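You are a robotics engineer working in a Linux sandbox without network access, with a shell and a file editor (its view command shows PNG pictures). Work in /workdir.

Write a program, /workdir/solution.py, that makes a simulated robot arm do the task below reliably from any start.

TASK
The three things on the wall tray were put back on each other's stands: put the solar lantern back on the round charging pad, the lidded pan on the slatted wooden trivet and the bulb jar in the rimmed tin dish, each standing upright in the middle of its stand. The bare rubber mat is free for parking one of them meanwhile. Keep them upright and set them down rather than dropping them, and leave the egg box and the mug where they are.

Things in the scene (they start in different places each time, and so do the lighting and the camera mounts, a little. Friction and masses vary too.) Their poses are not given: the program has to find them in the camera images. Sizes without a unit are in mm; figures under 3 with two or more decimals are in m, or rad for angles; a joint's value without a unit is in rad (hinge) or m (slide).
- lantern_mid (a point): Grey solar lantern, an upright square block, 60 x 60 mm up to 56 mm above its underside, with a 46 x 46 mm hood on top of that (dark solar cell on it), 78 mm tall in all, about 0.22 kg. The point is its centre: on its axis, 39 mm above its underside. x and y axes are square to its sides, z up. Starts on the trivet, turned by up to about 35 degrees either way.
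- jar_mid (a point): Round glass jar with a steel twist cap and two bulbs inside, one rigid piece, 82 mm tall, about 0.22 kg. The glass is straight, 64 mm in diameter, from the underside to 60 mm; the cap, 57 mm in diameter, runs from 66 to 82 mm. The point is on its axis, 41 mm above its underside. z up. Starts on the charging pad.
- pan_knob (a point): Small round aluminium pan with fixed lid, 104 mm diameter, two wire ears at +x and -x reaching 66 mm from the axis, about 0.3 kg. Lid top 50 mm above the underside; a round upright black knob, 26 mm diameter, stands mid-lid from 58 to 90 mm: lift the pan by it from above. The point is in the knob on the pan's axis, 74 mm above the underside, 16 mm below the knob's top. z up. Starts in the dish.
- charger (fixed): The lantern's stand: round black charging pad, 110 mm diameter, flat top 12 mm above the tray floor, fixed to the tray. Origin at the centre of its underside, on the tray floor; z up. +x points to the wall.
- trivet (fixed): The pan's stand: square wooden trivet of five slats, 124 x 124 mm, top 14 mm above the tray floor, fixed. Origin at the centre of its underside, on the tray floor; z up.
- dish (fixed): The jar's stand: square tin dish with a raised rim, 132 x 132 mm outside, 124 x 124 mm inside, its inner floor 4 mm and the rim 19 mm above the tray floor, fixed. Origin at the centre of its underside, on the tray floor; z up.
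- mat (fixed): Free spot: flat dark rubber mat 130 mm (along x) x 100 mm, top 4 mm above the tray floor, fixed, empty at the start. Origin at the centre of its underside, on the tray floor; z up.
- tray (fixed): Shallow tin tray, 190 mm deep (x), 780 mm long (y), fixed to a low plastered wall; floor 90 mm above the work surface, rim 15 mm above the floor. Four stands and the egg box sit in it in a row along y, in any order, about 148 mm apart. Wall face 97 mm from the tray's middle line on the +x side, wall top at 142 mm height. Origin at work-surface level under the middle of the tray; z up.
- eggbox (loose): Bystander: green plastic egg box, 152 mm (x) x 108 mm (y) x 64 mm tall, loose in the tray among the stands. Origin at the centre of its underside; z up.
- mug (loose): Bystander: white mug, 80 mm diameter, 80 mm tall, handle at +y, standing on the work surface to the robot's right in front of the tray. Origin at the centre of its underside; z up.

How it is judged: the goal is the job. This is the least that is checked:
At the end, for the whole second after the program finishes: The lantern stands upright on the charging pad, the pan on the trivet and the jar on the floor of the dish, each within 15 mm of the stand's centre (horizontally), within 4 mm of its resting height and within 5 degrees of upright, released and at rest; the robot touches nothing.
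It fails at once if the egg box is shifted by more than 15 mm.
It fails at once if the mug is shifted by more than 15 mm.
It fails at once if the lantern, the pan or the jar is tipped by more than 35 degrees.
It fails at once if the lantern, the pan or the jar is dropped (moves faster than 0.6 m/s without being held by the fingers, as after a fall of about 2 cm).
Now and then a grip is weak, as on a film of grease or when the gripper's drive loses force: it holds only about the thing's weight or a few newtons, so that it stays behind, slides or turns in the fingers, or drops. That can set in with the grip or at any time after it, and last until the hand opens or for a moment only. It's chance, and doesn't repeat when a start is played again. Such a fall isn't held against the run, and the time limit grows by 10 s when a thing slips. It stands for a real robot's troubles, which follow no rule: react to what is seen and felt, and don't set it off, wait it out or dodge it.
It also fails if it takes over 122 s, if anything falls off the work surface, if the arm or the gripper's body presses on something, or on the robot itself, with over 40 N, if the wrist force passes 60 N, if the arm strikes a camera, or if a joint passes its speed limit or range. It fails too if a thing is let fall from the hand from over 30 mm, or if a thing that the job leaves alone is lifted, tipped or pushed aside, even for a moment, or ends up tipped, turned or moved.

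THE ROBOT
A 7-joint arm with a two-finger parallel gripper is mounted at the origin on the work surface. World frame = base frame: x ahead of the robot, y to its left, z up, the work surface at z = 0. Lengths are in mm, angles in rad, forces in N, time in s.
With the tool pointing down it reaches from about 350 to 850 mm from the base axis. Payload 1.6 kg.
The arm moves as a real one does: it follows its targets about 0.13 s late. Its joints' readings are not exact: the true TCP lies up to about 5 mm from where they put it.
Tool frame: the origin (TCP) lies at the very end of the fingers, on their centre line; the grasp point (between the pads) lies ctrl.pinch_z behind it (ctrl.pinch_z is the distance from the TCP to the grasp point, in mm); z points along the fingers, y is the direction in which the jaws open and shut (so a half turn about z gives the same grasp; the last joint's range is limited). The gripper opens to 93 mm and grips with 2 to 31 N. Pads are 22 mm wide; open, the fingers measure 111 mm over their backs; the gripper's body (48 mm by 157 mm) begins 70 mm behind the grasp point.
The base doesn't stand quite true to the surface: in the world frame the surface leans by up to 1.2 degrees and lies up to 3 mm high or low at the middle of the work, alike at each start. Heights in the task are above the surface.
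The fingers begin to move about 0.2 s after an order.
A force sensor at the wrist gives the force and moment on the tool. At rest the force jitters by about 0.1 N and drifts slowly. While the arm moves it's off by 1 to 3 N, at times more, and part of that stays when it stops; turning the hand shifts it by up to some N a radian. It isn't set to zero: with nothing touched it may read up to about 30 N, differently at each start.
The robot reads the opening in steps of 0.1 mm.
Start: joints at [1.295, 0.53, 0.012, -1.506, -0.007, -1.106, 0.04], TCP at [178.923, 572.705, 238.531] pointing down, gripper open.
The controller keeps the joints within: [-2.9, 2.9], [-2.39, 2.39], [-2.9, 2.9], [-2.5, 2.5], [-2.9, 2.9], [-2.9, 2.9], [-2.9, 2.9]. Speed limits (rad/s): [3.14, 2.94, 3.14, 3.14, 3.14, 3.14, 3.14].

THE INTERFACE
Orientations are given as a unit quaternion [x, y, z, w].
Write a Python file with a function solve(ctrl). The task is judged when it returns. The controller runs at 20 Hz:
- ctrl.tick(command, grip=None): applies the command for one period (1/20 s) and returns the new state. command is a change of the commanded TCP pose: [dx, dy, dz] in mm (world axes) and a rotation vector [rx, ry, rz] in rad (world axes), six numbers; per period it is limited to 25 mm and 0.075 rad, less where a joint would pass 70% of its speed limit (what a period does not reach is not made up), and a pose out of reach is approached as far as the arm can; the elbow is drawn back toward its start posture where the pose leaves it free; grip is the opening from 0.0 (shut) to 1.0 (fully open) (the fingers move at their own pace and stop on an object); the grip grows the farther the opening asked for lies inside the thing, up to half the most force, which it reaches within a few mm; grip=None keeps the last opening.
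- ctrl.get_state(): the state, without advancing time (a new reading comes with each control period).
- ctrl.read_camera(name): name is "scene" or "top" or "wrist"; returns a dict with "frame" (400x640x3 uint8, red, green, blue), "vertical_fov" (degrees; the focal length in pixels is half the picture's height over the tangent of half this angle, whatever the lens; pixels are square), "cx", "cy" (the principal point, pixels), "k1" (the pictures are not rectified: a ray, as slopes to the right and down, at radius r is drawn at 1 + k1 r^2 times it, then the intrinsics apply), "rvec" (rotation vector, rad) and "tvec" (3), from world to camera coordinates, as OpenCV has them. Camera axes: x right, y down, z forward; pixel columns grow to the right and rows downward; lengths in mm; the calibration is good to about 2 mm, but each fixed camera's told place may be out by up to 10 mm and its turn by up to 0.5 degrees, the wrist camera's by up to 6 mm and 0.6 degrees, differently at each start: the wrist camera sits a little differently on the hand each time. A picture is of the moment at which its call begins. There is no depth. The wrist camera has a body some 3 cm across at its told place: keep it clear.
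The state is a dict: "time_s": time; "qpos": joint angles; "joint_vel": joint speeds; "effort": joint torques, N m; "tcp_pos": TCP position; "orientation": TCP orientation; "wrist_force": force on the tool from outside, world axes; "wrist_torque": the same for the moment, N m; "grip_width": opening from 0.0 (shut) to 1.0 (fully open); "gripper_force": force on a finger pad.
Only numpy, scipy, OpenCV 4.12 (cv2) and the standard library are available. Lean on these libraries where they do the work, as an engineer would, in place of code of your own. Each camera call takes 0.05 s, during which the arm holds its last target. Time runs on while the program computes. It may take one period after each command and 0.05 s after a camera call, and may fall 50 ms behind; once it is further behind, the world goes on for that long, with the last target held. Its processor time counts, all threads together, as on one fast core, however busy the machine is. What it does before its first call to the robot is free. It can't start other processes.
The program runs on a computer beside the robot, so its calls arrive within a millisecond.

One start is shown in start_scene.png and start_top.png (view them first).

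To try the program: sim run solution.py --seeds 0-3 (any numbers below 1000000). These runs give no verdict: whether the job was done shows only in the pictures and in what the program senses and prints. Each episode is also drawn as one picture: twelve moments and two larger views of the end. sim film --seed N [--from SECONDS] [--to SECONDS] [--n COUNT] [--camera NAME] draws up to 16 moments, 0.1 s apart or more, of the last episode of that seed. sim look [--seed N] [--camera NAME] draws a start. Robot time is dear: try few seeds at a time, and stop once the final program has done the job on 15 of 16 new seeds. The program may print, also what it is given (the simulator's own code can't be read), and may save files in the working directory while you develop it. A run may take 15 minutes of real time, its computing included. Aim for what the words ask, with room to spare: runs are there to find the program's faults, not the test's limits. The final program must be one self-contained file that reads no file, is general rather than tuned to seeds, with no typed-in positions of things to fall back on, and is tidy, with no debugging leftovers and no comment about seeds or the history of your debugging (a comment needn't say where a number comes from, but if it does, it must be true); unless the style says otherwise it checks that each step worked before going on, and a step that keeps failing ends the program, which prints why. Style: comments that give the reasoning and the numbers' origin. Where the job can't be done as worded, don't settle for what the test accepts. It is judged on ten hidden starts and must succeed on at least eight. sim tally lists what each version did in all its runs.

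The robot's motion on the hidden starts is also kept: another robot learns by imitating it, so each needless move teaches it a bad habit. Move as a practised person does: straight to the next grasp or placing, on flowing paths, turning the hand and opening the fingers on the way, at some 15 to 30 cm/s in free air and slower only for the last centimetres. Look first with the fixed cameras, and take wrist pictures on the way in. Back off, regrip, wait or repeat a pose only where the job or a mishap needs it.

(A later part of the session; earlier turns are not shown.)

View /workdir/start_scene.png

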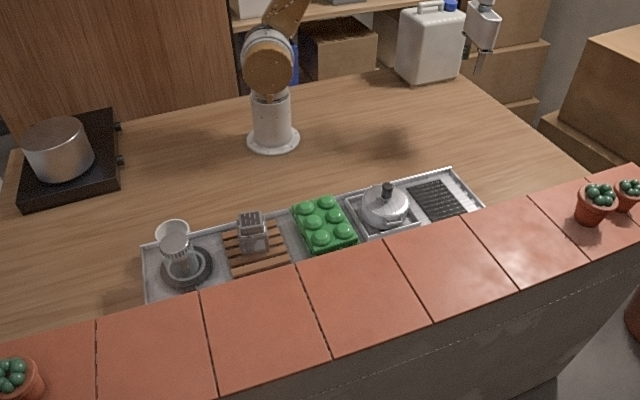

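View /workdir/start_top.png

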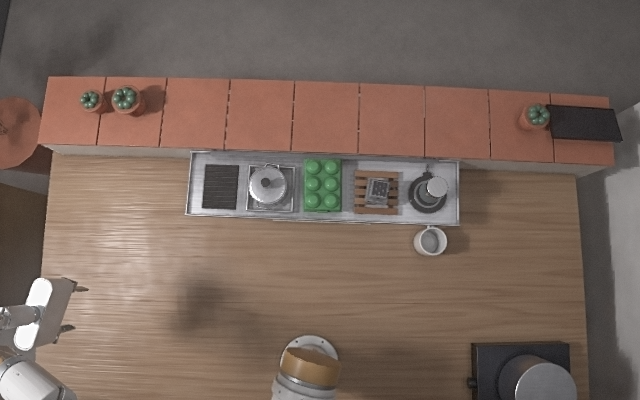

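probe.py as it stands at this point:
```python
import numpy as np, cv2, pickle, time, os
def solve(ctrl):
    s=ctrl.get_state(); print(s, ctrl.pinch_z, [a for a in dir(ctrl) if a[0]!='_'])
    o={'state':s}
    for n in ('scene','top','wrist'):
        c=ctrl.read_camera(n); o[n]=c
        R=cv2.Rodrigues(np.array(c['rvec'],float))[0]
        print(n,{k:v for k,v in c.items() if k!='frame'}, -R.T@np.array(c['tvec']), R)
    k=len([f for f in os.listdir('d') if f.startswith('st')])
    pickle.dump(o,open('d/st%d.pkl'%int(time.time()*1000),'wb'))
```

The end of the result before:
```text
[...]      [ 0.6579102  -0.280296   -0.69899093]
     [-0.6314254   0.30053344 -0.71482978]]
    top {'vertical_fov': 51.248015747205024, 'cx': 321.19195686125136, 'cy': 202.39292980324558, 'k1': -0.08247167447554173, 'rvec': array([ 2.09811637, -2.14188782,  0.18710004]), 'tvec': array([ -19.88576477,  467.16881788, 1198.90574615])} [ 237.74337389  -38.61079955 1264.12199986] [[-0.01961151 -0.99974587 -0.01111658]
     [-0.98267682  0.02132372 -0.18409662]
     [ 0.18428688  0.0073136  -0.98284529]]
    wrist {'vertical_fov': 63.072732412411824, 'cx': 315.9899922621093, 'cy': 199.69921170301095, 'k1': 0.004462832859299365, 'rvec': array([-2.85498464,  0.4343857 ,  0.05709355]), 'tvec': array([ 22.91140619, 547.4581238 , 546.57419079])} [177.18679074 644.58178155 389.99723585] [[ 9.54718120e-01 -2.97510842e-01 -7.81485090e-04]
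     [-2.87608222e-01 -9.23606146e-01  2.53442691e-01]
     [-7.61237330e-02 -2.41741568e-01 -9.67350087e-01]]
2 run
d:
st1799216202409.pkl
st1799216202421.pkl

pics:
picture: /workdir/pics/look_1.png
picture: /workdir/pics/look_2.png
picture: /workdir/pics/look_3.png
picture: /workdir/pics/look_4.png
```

```bash
cd /workdir; python3 -c "
import cv2,numpy as np
I=[cv2.imread('pics/look_%d.png'%i) for i in (1,2,3,4)]
print([i.shape for i in I])
cv2.imwrite('v.png',np.vstack([np.hstack(I[:2]),np.hstack(I[2:])]))
a=cv2.imread('start_top.png')[130:270,170:480];b=cv2.imread('start_scene.png')[160:310,130:490]
cv2.imwrite('v2.png',np.vstack([cv2.resize(a,(1440,650),interpolation=cv2.INTER_CUBIC),cv2.resize(b,(1440,600),interpolation=cv2.INTER_CUBIC)]))
"
```

View /workdir/v.png

View /workdir/v2.png

```text
[(400, 640, 3), (400, 640, 3), (400, 640, 3), (400, 640, 3)]
```

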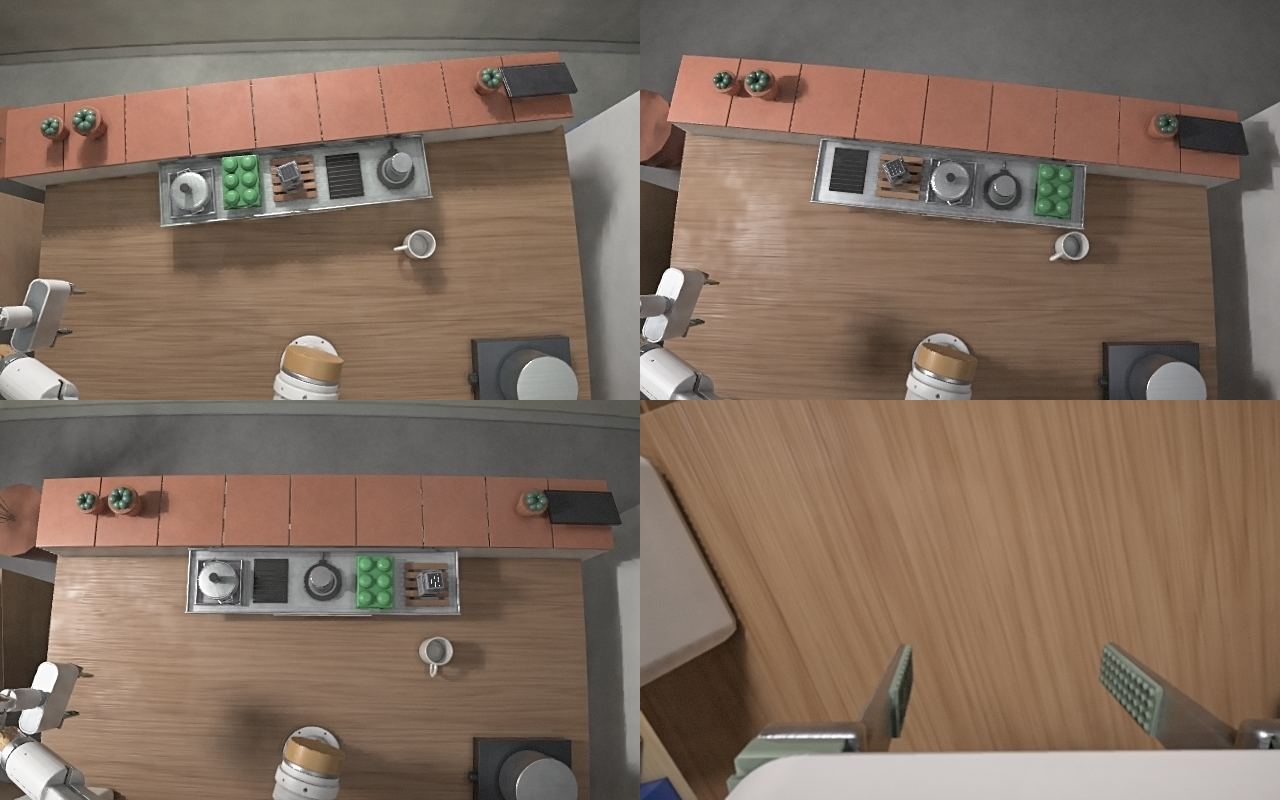

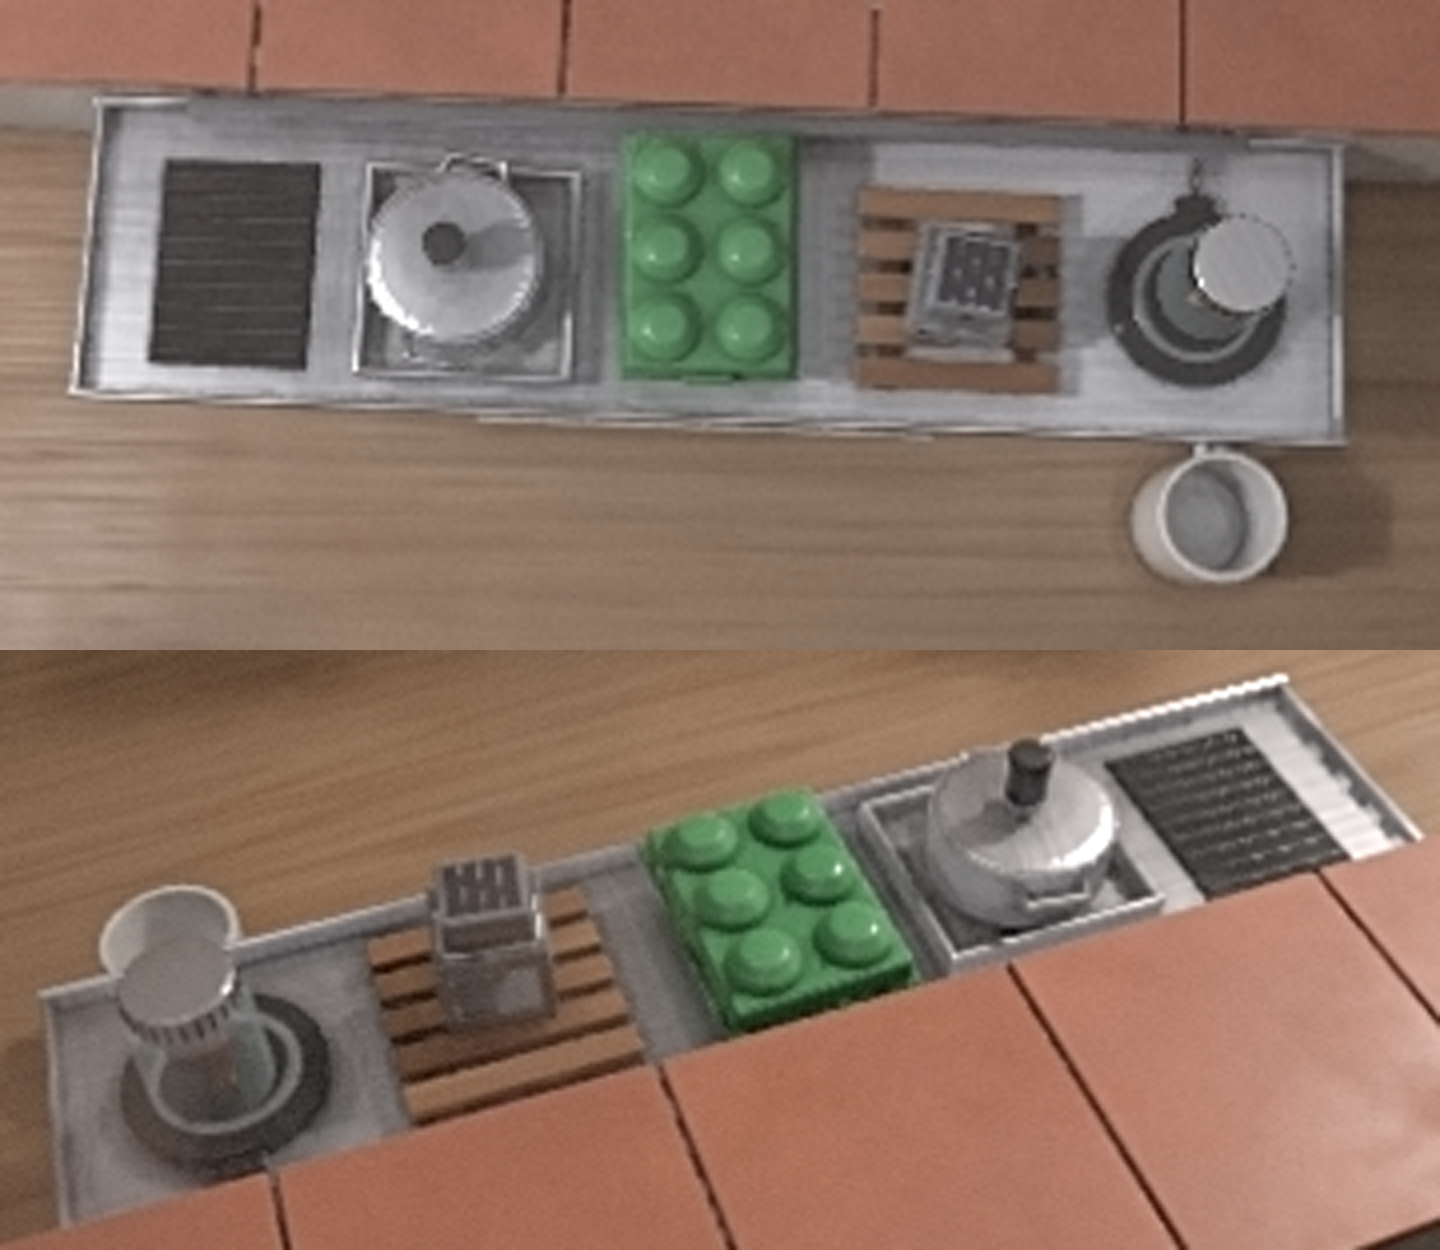

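```bash
cd /workdir; rm d/*; cat > probe.py <<'E'
import numpy as np, cv2, pickle, time, os
from scipy.spatial.transform import Rotation as Ro
def solve(ctrl):
    s=ctrl.get_state()
    o={'state':s,'w':[],'log':[]}
    for n in ('scene','top','wrist'): o[n]=ctrl.read_camera(n)
    p=s['tcp_pos'].copy(); R=Ro.from_quat(s['orientation'])
    def go(q,yaw,T,pics=()):
        nonlocal p,R,s
        R1=Ro.from_euler('z',yaw)*Ro.from_euler('x',np.pi); w=(R1*R.inv()).as_rotvec(); d=np.array(q)-p
        n=int(T*20); u=np.linspace(0,1,n+1); u=np.diff(3*u*u-2*u**3)
        for i,k in enumerate(u):
            s=ctrl.tick(np.r_[d*k,w*k]); p=p+d*k; o['log'].append((p,s))
            if i in pics: o['w'].append((s,ctrl.read_camera('wrist')))
        R=R1
    go([470,250,300],0,2.2,(25,32,38))
    go([470,-250,300],0,3,(5,20,30,40,55))
    go([500,-290,230],0,1,(10,))
    go([500,-290,230],0,.5,(9,))
    for i in range(24):
        s=ctrl.tick(np.zeros(6),0.3); o['log'].append((p,s))
    o['w'].append((s,ctrl.read_camera('wrist')))
    n='d/fly%d.pkl'%int(abs(o['top']['tvec'][1])*1000); print(n)
    pickle.dump(o,open(n,'wb'))
E
sim run probe.py --seeds 0-5; cat > show.py <<'E'
import pickle,glob,cv2,numpy as np
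np.set_printoptions(precision=2,suppress=True,linewidth=200)
F=sorted(glob.glob('d/fly*'))
o=pickle.load(open(F[0],'rb'))
I=[c['frame'][...,::-1] for s,c in o['w']]
I=[I[i] for i in (0,1,3,4,5,6,7,9,10)]
cv2.imwrite('v.png',np.vstack([np.hstack(I[i:i+3]) for i in (0,3,6)]))
for p,s in o['log'][::3]: print(round(s['time_s'],2),p,s['tcp_pos']-p,s['wrist_force'],round(s['grip_width'],3),s['qpos'])
from scipy.spatial.transform import Rotation as Ro
for s,c in o['w']:
    R=Ro.from_rotvec(c['rvec']).as_matrix();T=Ro.from_quat(s['orientation']).as_matrix()
    print(T.T@(-R.T@c['tvec']-s['tcp_pos']),np.degrees(Ro.from_matrix(R@T).as_rotvec()))
E
python3 show.py
```

View /workdir/v.png

```text
seed 0: ran (9.9 s)
  peaks (forces smoothed over 0.04 s; joint_speed as a share of its limit): {'wrist_N': 1.1, 'joint_speed': 0.17}
  printed:
    d/fly475604.pkl
seed 1: ran (9.9 s)
  peaks (forces smoothed over 0.04 s; joint_speed as a share of its limit): {'wrist_N': 1.1, 'joint_speed': 0.17}
  printed:
    d/fly467168.pkl
seed 2: ran (9.9 s)
  peaks (forces smoothed over 0.04 s; joint_speed as a share of its limit): {'wrist_N': 1.1, 'joint_speed': 0.17}
  printed:
    d/fly478591.pkl
seed 3: ran (9.9 s)
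  peaks (forces smoothed over 0.04 s; joint_speed as a share of its limit): {'wrist_N': 1.1, 'joint_speed': 0.17}
  printed:
    d/fly452151.pkl
seed 4: ran (9.9 s)
  peaks (forces smoothed over 0.04 s; joint_speed as a share of its limit): {'wrist_N': 1.1, 'joint_speed': 0.17}
  printed:
    d/fly470454.pkl
seed 5: ran (9.9 s)
  peaks (forces smoothed over 0.04 s; joint_speed as a share of its limit): {'wrist_N': 1.1, 'joint_speed': 0.17}
  printed:
    d/fly462751.pkl
seed 0 drawn, picture: /workdir/pics/film_8_0.png
seed 1 drawn, picture: /workdir/pics/film_8_1.png
seed 2 drawn, picture: /workdir/pics/film_8_2.png
seed 3 drawn, picture: /workdir/pics/film_8_3.png
seed 4 drawn, picture: /workdir/pics/film_8_4.png
seed 5 drawn, picture: /workdir/pics/film_8_5.png
6 run
0.2 [179.22 571.97 238.4 ] [-0.39  0.49 -0.07] [ 4.92 -0.21  0.36] 1.0 [ 1.3   0.53  0.01 -1.51 -0.01 -1.11  0.04]
0.35 [185.56 564.95 239.75] [-6.01  6.57 -1.04] [ 4.35  0.27 -0.08] 1.0 [ 1.29  0.53  0.01 -1.51 -0.01 -1.11  0.04]
0.5 [198.55 550.58 242.5 ] [-10.93  12.02  -2.31] [ 3.93 -0.86  0.48] 1.0 [ 1.29  0.52 -0.   -1.52  0.   -1.1   0.05]
0.65 [217.07 530.07 246.42] [-14.55  16.41  -2.83] [5.04 0.39 0.57] 1.0 [ 1.27  0.5  -0.02 -1.54  0.01 -1.1   0.08]
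0.8 [240.02 504.65 251.28] [-17.74  20.18  -3.31] [ 4.37  0.62 -1.22] 1.0 [ 1.24  0.48 -0.05 -1.57  0.03 -1.09  0.1 ]
0.95 [266.3  475.55 256.85] [-20.23  23.05  -3.85] [ 4.95  0.1  -0.14] 1.0 [ 1.21  0.46 -0.09 -1.6   0.04 -1.09  0.14]
1.1 [294.79 444.01 262.89] [-21.75  25.17  -4.22] [ 5.59  0.15 -0.64] 1.0 [ 1.17  0.44 -0.12 -1.62  0.06 -1.09  0.17]
1.25 [324.39 411.23 269.16] [-22.58  26.2   -4.42] [ 4.64 -0.7   1.06] 1.0 [ 1.12  0.42 -0.16 -1.63  0.07 -1.09  0.2 ]
1.4 [353.99 378.46 275.43] [-22.61  26.06  -4.33] [ 5.17 -0.87 -0.08] 1.0 [ 1.06  0.41 -0.2  -1.64  0.09 -1.1   0.24]
1.6 [382.48 346.91 281.46] [-17.77  18.93  -3.83] [ 4.27 -1.12  1.72] 1.0 [ 1.    0.4  -0.23 -1.64  0.1  -1.12  0.28]
1.75 [408.76 317.81 287.03] [-21.47  23.56  -4.4 ] [ 5.65 -1.26  1.1 ] 1.0 [ 0.94  0.4  -0.25 -1.63  0.11 -1.13  0.3 ]
1.95 [431.71 292.4  291.89] [-11.47  12.38  -1.86] [ 6.34 -2.97  0.51] 1.0 [ 0.87  0.4  -0.28 -1.6   0.12 -1.15  0.34]
2.1 [450.23 271.89 295.81] [-15.02  16.66  -2.84] [ 3.74 -0.54  0.6 ] 1.0 [ 0.83  0.41 -0.29 -1.59  0.12 -1.16  0.36]
2.3 [463.22 257.51 298.56] [-6.27  7.15 -1.21] [ 6.43 -1.55  0.25] 1.0 [ 0.77  0.42 -0.3  -1.56  0.13 -1.18  0.39]
2.45 [469.56 250.49 299.91] [-4.9   5.32 -0.91] [ 4.72 -1.27  0.57] 1.0 [ 0.75  0.42 -0.3  -1.55  0.13 -1.19  0.41]
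2.6 [470.   248.37 300.  ] [-0.38  2.38 -0.19] [ 5.01 -0.88 -0.3 ] 1.0 [ 0.73  0.42 -0.29 -1.55  0.12 -1.19  0.42]
2.75 [470.   240.16 300.  ] [ 0.17  7.93 -0.03] [ 5.07 -0.38  0.13] 1.0 [ 0.71  0.42 -0.27 -1.55  0.12 -1.19  0.42]
2.95 [470.  225.7 300. ] [-0.01 10.21  0.58] [ 4.63 -0.62 -0.12] 1.0 [ 0.69  0.4  -0.27 -1.57  0.11 -1.18  0.4 ]
3.1 [470.   205.75 300.  ] [ 0.1  16.38  0.1 ] [ 3.64 -0.58 -0.23] 1.0 [ 0.67  0.39 -0.26 -1.59  0.11 -1.18  0.38]
3.25 [470.   181.04 300.  ] [ 0.1  19.67  0.22] [ 5.31 -1.02 -0.28] 1.0 [ 0.63  0.37 -0.26 -1.61  0.1  -1.17  0.35]
3.4 [470.   152.33 300.  ] [ 0.11 23.35  0.34] [ 4.47 -0.76 -0.18] 1.0 [ 0.59  0.36 -0.26 -1.64  0.1  -1.16  0.31]
3.55 [470.   120.37 300.  ] [ 0.07 26.02  0.37] [4.29 0.65 0.5 ] 1.0 [ 0.54  0.34 -0.26 -1.66  0.1  -1.15  0.25]
3.75 [470.    85.91 300.  ] [ 0.05 22.62  0.72] [ 4.61 -0.26  0.54] 1.0 [ 0.48  0.32 -0.27 -1.69  0.09 -1.14  0.18]
3.9 [470.   49.7 300. ] [ 0.25 29.93  0.24] [ 5.3  -0.29  0.5 ] 1.0 [ 0.42  0.31 -0.28 -1.7   0.09 -1.14  0.12]
4.05 [470.   12.5 300. ] [ 0.19 30.37  0.43] [ 4.84 -1.17  0.84] 1.0 [ 0.35  0.31 -0.28 -1.71  0.09 -1.14  0.04]
4.25 [470.   -24.96 300.  ] [ 0.1  19.69  0.68] [ 5.31 -2.16  0.19] 1.0 [ 0.26  0.3  -0.29 -1.71  0.09 -1.14 -0.06]
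4.4 [470.   -61.92 300.  ] [-0.49 29.52  0.4 ] [ 5.49 -0.35  0.39] 1.0 [ 0.2   0.31 -0.29 -1.71  0.1  -1.14 -0.12]
4.55 [470.   -97.63 300.  ] [-0.53 28.94  0.43] [4.86 0.43 0.52] 1.0 [ 0.13  0.31 -0.29 -1.7   0.1  -1.14 -0.2 ]
4.7 [ 470.   -131.34  300.  ] [-0.79 26.63  0.45] [ 5.53 -0.45  1.08] 1.0 [ 0.05  0.33 -0.29 -1.69  0.1  -1.14 -0.27]
4.9 [ 470.  -162.3  300. ] [-1.18 22.34  0.23] [ 4.4   0.46 -0.36] 1.0 [-0.03  0.34 -0.29 -1.67  0.1  -1.15 -0.35]
5.05 [ 470.   -189.75  300.  ] [-0.95 21.7   0.59] [ 5.11 -1.35 -0.31] 1.0 [-0.09  0.36 -0.28 -1.64  0.11 -1.16 -0.4 ]
5.2 [ 470.   -212.96  300.  ] [-1.11 17.95  0.36] [ 4.57 -1.23 -0.01] 1.0 [-0.15  0.37 -0.27 -1.62  0.11 -1.16 -0.45]
5.35 [ 470.   -231.17  300.  ] [-1.08 14.1   0.25] [ 5.63 -0.72  0.5 ] 1.0 [-0.2   0.39 -0.26 -1.6   0.11 -1.17 -0.49]
5.5 [ 470.   -243.63  300.  ] [-0.77  9.73  0.22] [ 4.77 -1.12 -0.11] 1.0 [-0.25  0.4  -0.25 -1.58  0.1  -1.18 -0.52]
5.7 [ 470.   -249.59  300.  ] [-0.22  4.41  0.07] [ 4.64 -0.26  0.48] 1.0 [-0.27  0.4  -0.24 -1.57  0.1  -1.18 -0.53]
5.85 [ 470.84 -251.12  298.04] [-0.66  2.07  2.16] [ 4.96 -0.76  0.18] 1.0 [-0.29  0.41 -0.23 -1.56  0.1  -1.18 -0.53]
6.0 [ 474.69 -256.25  289.06] [-2.49  4.67  8.44] [ 4.12 -0.61  0.21] 1.0 [-0.3   0.41 -0.22 -1.56  0.09 -1.18 -0.54]
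6.15 [ 480.56 -264.08  275.36] [-3.92  6.62 11.89] [ 4.51 -1.08  0.09] 1.0 [-0.32  0.43 -0.2  -1.56  0.09 -1.16 -0.54]
6.3 [ 487.24 -272.99  259.77] [-5.39  7.51 11.8 ] [ 4.43 -0.44  0.36] 1.0 [-0.34  0.45 -0.19 -1.56  0.09 -1.14 -0.55]
6.5 [ 493.52 -281.36  245.12] [-4.9   6.33  9.87] [ 4.54 -0.69  0.55] 1.0 [-0.36  0.48 -0.18 -1.56  0.09 -1.11 -0.55]
6.65 [ 498.18 -287.57  234.25] [-3.45  5.1   8.99] [ 5.23  0.03 -0.29] 1.0 [-0.37  0.51 -0.16 -1.55  0.09 -1.09 -0.56]
6.8 [ 500. -290.  230.] [-1.51  2.16  2.55] [ 5.18 -1.01 -0.43] 1.0 [-0.39  0.53 -0.15 -1.55  0.09 -1.07 -0.56]
6.95 [ 500. -290.  230.] [-0.05  0.29 -0.17] [ 4.76 -0.56 -0.15] 1.0 [-0.4   0.53 -0.14 -1.55  0.08 -1.07 -0.56]
7.1 [ 500. -290.  230.] [0.93 0.02 0.87] [ 5.05 -0.65  0.24] 1.0 [-0.4   0.53 -0.14 -1.55  0.08 -1.07 -0.56]
7.25 [ 500. -290.  230.] [0.63 0.18 0.84] [ 5.11 -0.82  0.03] 1.0 [-0.4   0.53 -0.13 -1.55  0.07 -1.07 -0.55]
7.45 [ 500. -290.  230.] [0.3  0.27 0.33] [ 4.92 -0.71  0.22] 1.0 [-0.41  0.53 -0.12 -1.55  0.07 -1.07 -0.55]
7.6 [ 500. -290.  230.] [0.2  0.18 0.25] [ 4.83 -0.9   0.21] 0.93 [-0.41  0.52 -0.12 -1.55  0.07 -1.07 -0.55]
7.75 [ 500. -290.  230.] [0.2  0.25 0.26] [ 4.96 -0.83  0.11] 0.494 [-0.42  0.52 -0.11 -1.56  0.06 -1.07 -0.54]
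7.9 [ 500. -290.  230.] [0.11 0.2  0.23] [ 4.78 -0.79  0.21] 0.309 [-0.42  0.52 -0.1  -1.56  0.06 -1.06 -0.54]
8.05 [ 500. -290.  230.] [0.14 0.17 0.27] [ 4.94 -0.89  0.15] 0.301 [-0.42  0.52 -0.1  -1.56  0.06 -1.06 -0.54]
8.2 [ 500. -290.  230.] [0.15 0.24 0.23] [ 5.01 -0.77  0.11] 0.299 [-0.43  0.52 -0.09 -1.56  0.05 -1.06 -0.53]
8.35 [ 500. -290.  230.] [0.17 0.28 0.21] [ 5.02 -0.86  0.  ] 0.299 [-0.43  0.52 -0.09 -1.56  0.05 -1.06 -0.53]
8.5 [ 500. -290.  230.] [0.14 0.25 0.22] [ 4.82 -0.92  0.06] 0.299 [-0.43  0.52 -0.08 -1.56  0.05 -1.06 -0.53]
[  68.25  -23.12 -151.7 ] [ 11.47  11.53 -89.41]
[  68.28  -23.06 -151.65] [ 11.48  11.53 -89.42]
[  68.28  -23.05 -151.7 ] [ 11.47  11.52 -89.42]
[  68.27  -23.11 -151.7 ] [ 11.47  11.53 -89.41]
[  68.27  -23.08 -151.7 ] [ 11.47  11.52 -89.41]
[  68.29  -23.08 -151.71] [ 11.47  11.53 -89.42]
[  68.27  -23.06 -151.74] [ 11.47  11.52 -89.42]
[  68.29  -23.06 -151.72] [ 11.47  11.52 -89.42]
[  68.26  -23.07 -151.7 ] [ 11.47  11.53 -89.42]
[  68.28  -23.06 -151.71] [ 11.47  11.53 -89.42]
[  68.28  -23.07 -151.72] [ 11.47  11.53 -89.42]
```

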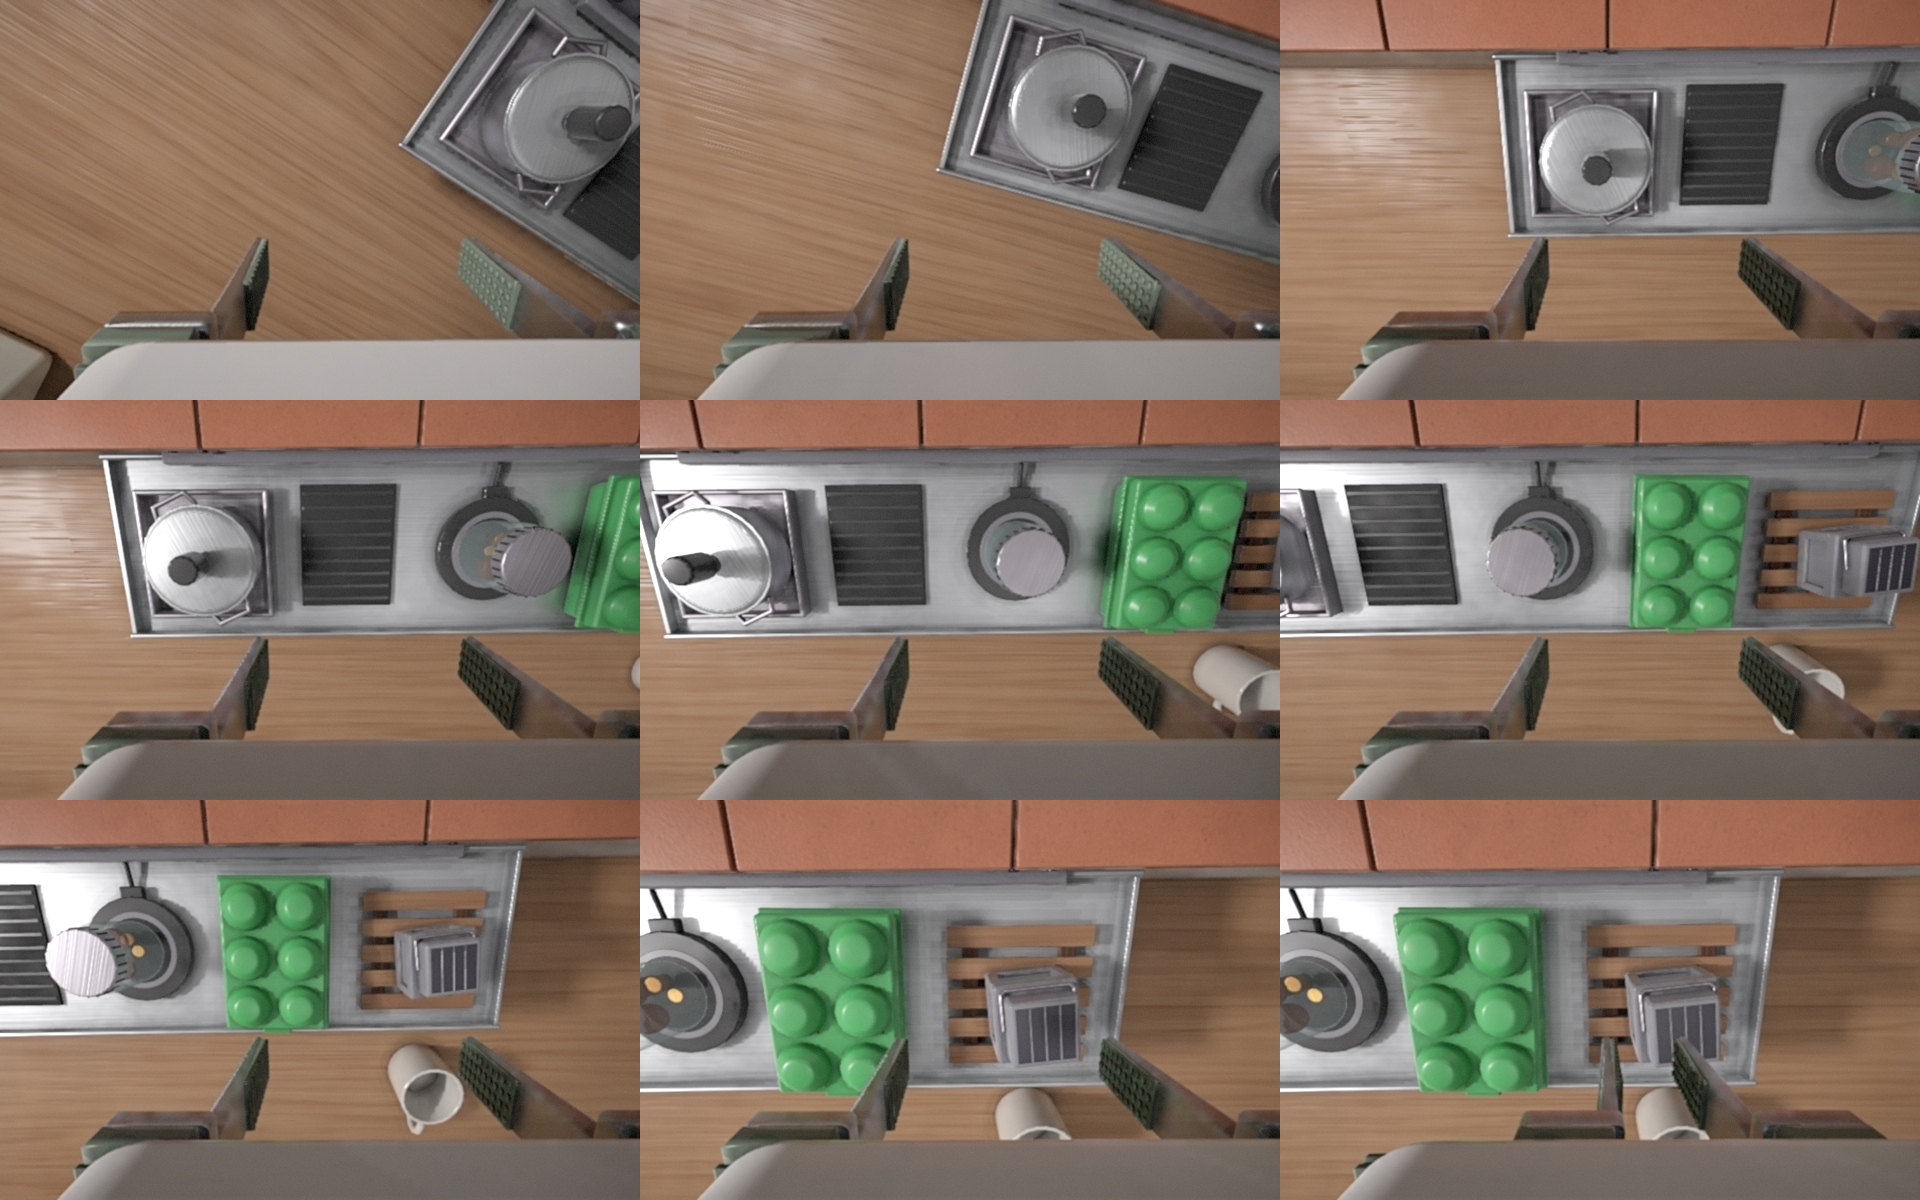

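```bash
cd /workdir; cat > show.py <<'E'
import pickle,glob,cv2,numpy as np
from scipy.spatial.transform import Rotation as Ro
F=sorted(glob.glob('d/fly*'));A=[];B=[];C=[]
def proj(c,P):
    f=200/np.tan(np.radians(c['vertical_fov']/2));K=np.array([[f,0,c['cx']],[0,f,c['cy']],[0,0,1]])
    return cv2.projectPoints(np.array(P,float),c['rvec'],c['tvec'],K,np.array([c['k1'],0,0,0]))[0][:,0]
for f in F:
    o=pickle.load(open(f,'rb'));s=o['state'];c=o['wrist']
    im=cv2.resize(c['frame'][210:380,200:560,::-1],None,fx=2.6,fy=2.6,interpolation=cv2.INTER_CUBIC)
    for sy in(-1,1):
        P=Ro.from_quat(s['orientation']).apply([[-11,sy*46.5,0],[11,sy*46.5,0],[11,sy*46.5,-23],[-11,sy*46.5,-23]])+s['tcp_pos']
        cv2.polylines(im,[np.int32((proj(c,P)-[199.5,209.5])*2.6)],True,(0,0,255))
    A.append(im)
    B+= [o['w'][i][1]['frame'][:300,:,::-1] for i in (3,5,7)]
    X,Y=np.meshgrid(np.arange(680,380,-1.),np.arange(480,-480,-1.),indexing='ij')
    uv=proj(o['top'],np.c_[X.ravel(),Y.ravel(),X.ravel()*0+102]).reshape(*X.shape,2).astype('f4')
    C.append(cv2.remap(o['top']['frame'],uv,None,cv2.INTER_CUBIC)[...,::-1])
cv2.imwrite('v.png',np.vstack([np.hstack(A[i:i+2]) for i in (0,2,4)]))
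cv2.imwrite('v3.png',np.vstack([np.hstack(C[i:i+2]) for i in (0,2,4)]))
cv2.imwrite('v2.png',np.vstack([np.hstack(B[i:i+3]) for i in range(3,18,3)]))
E
python3 show.py
```

View /workdir/v.png

View /workdir/v2.png

View /workdir/v3.png

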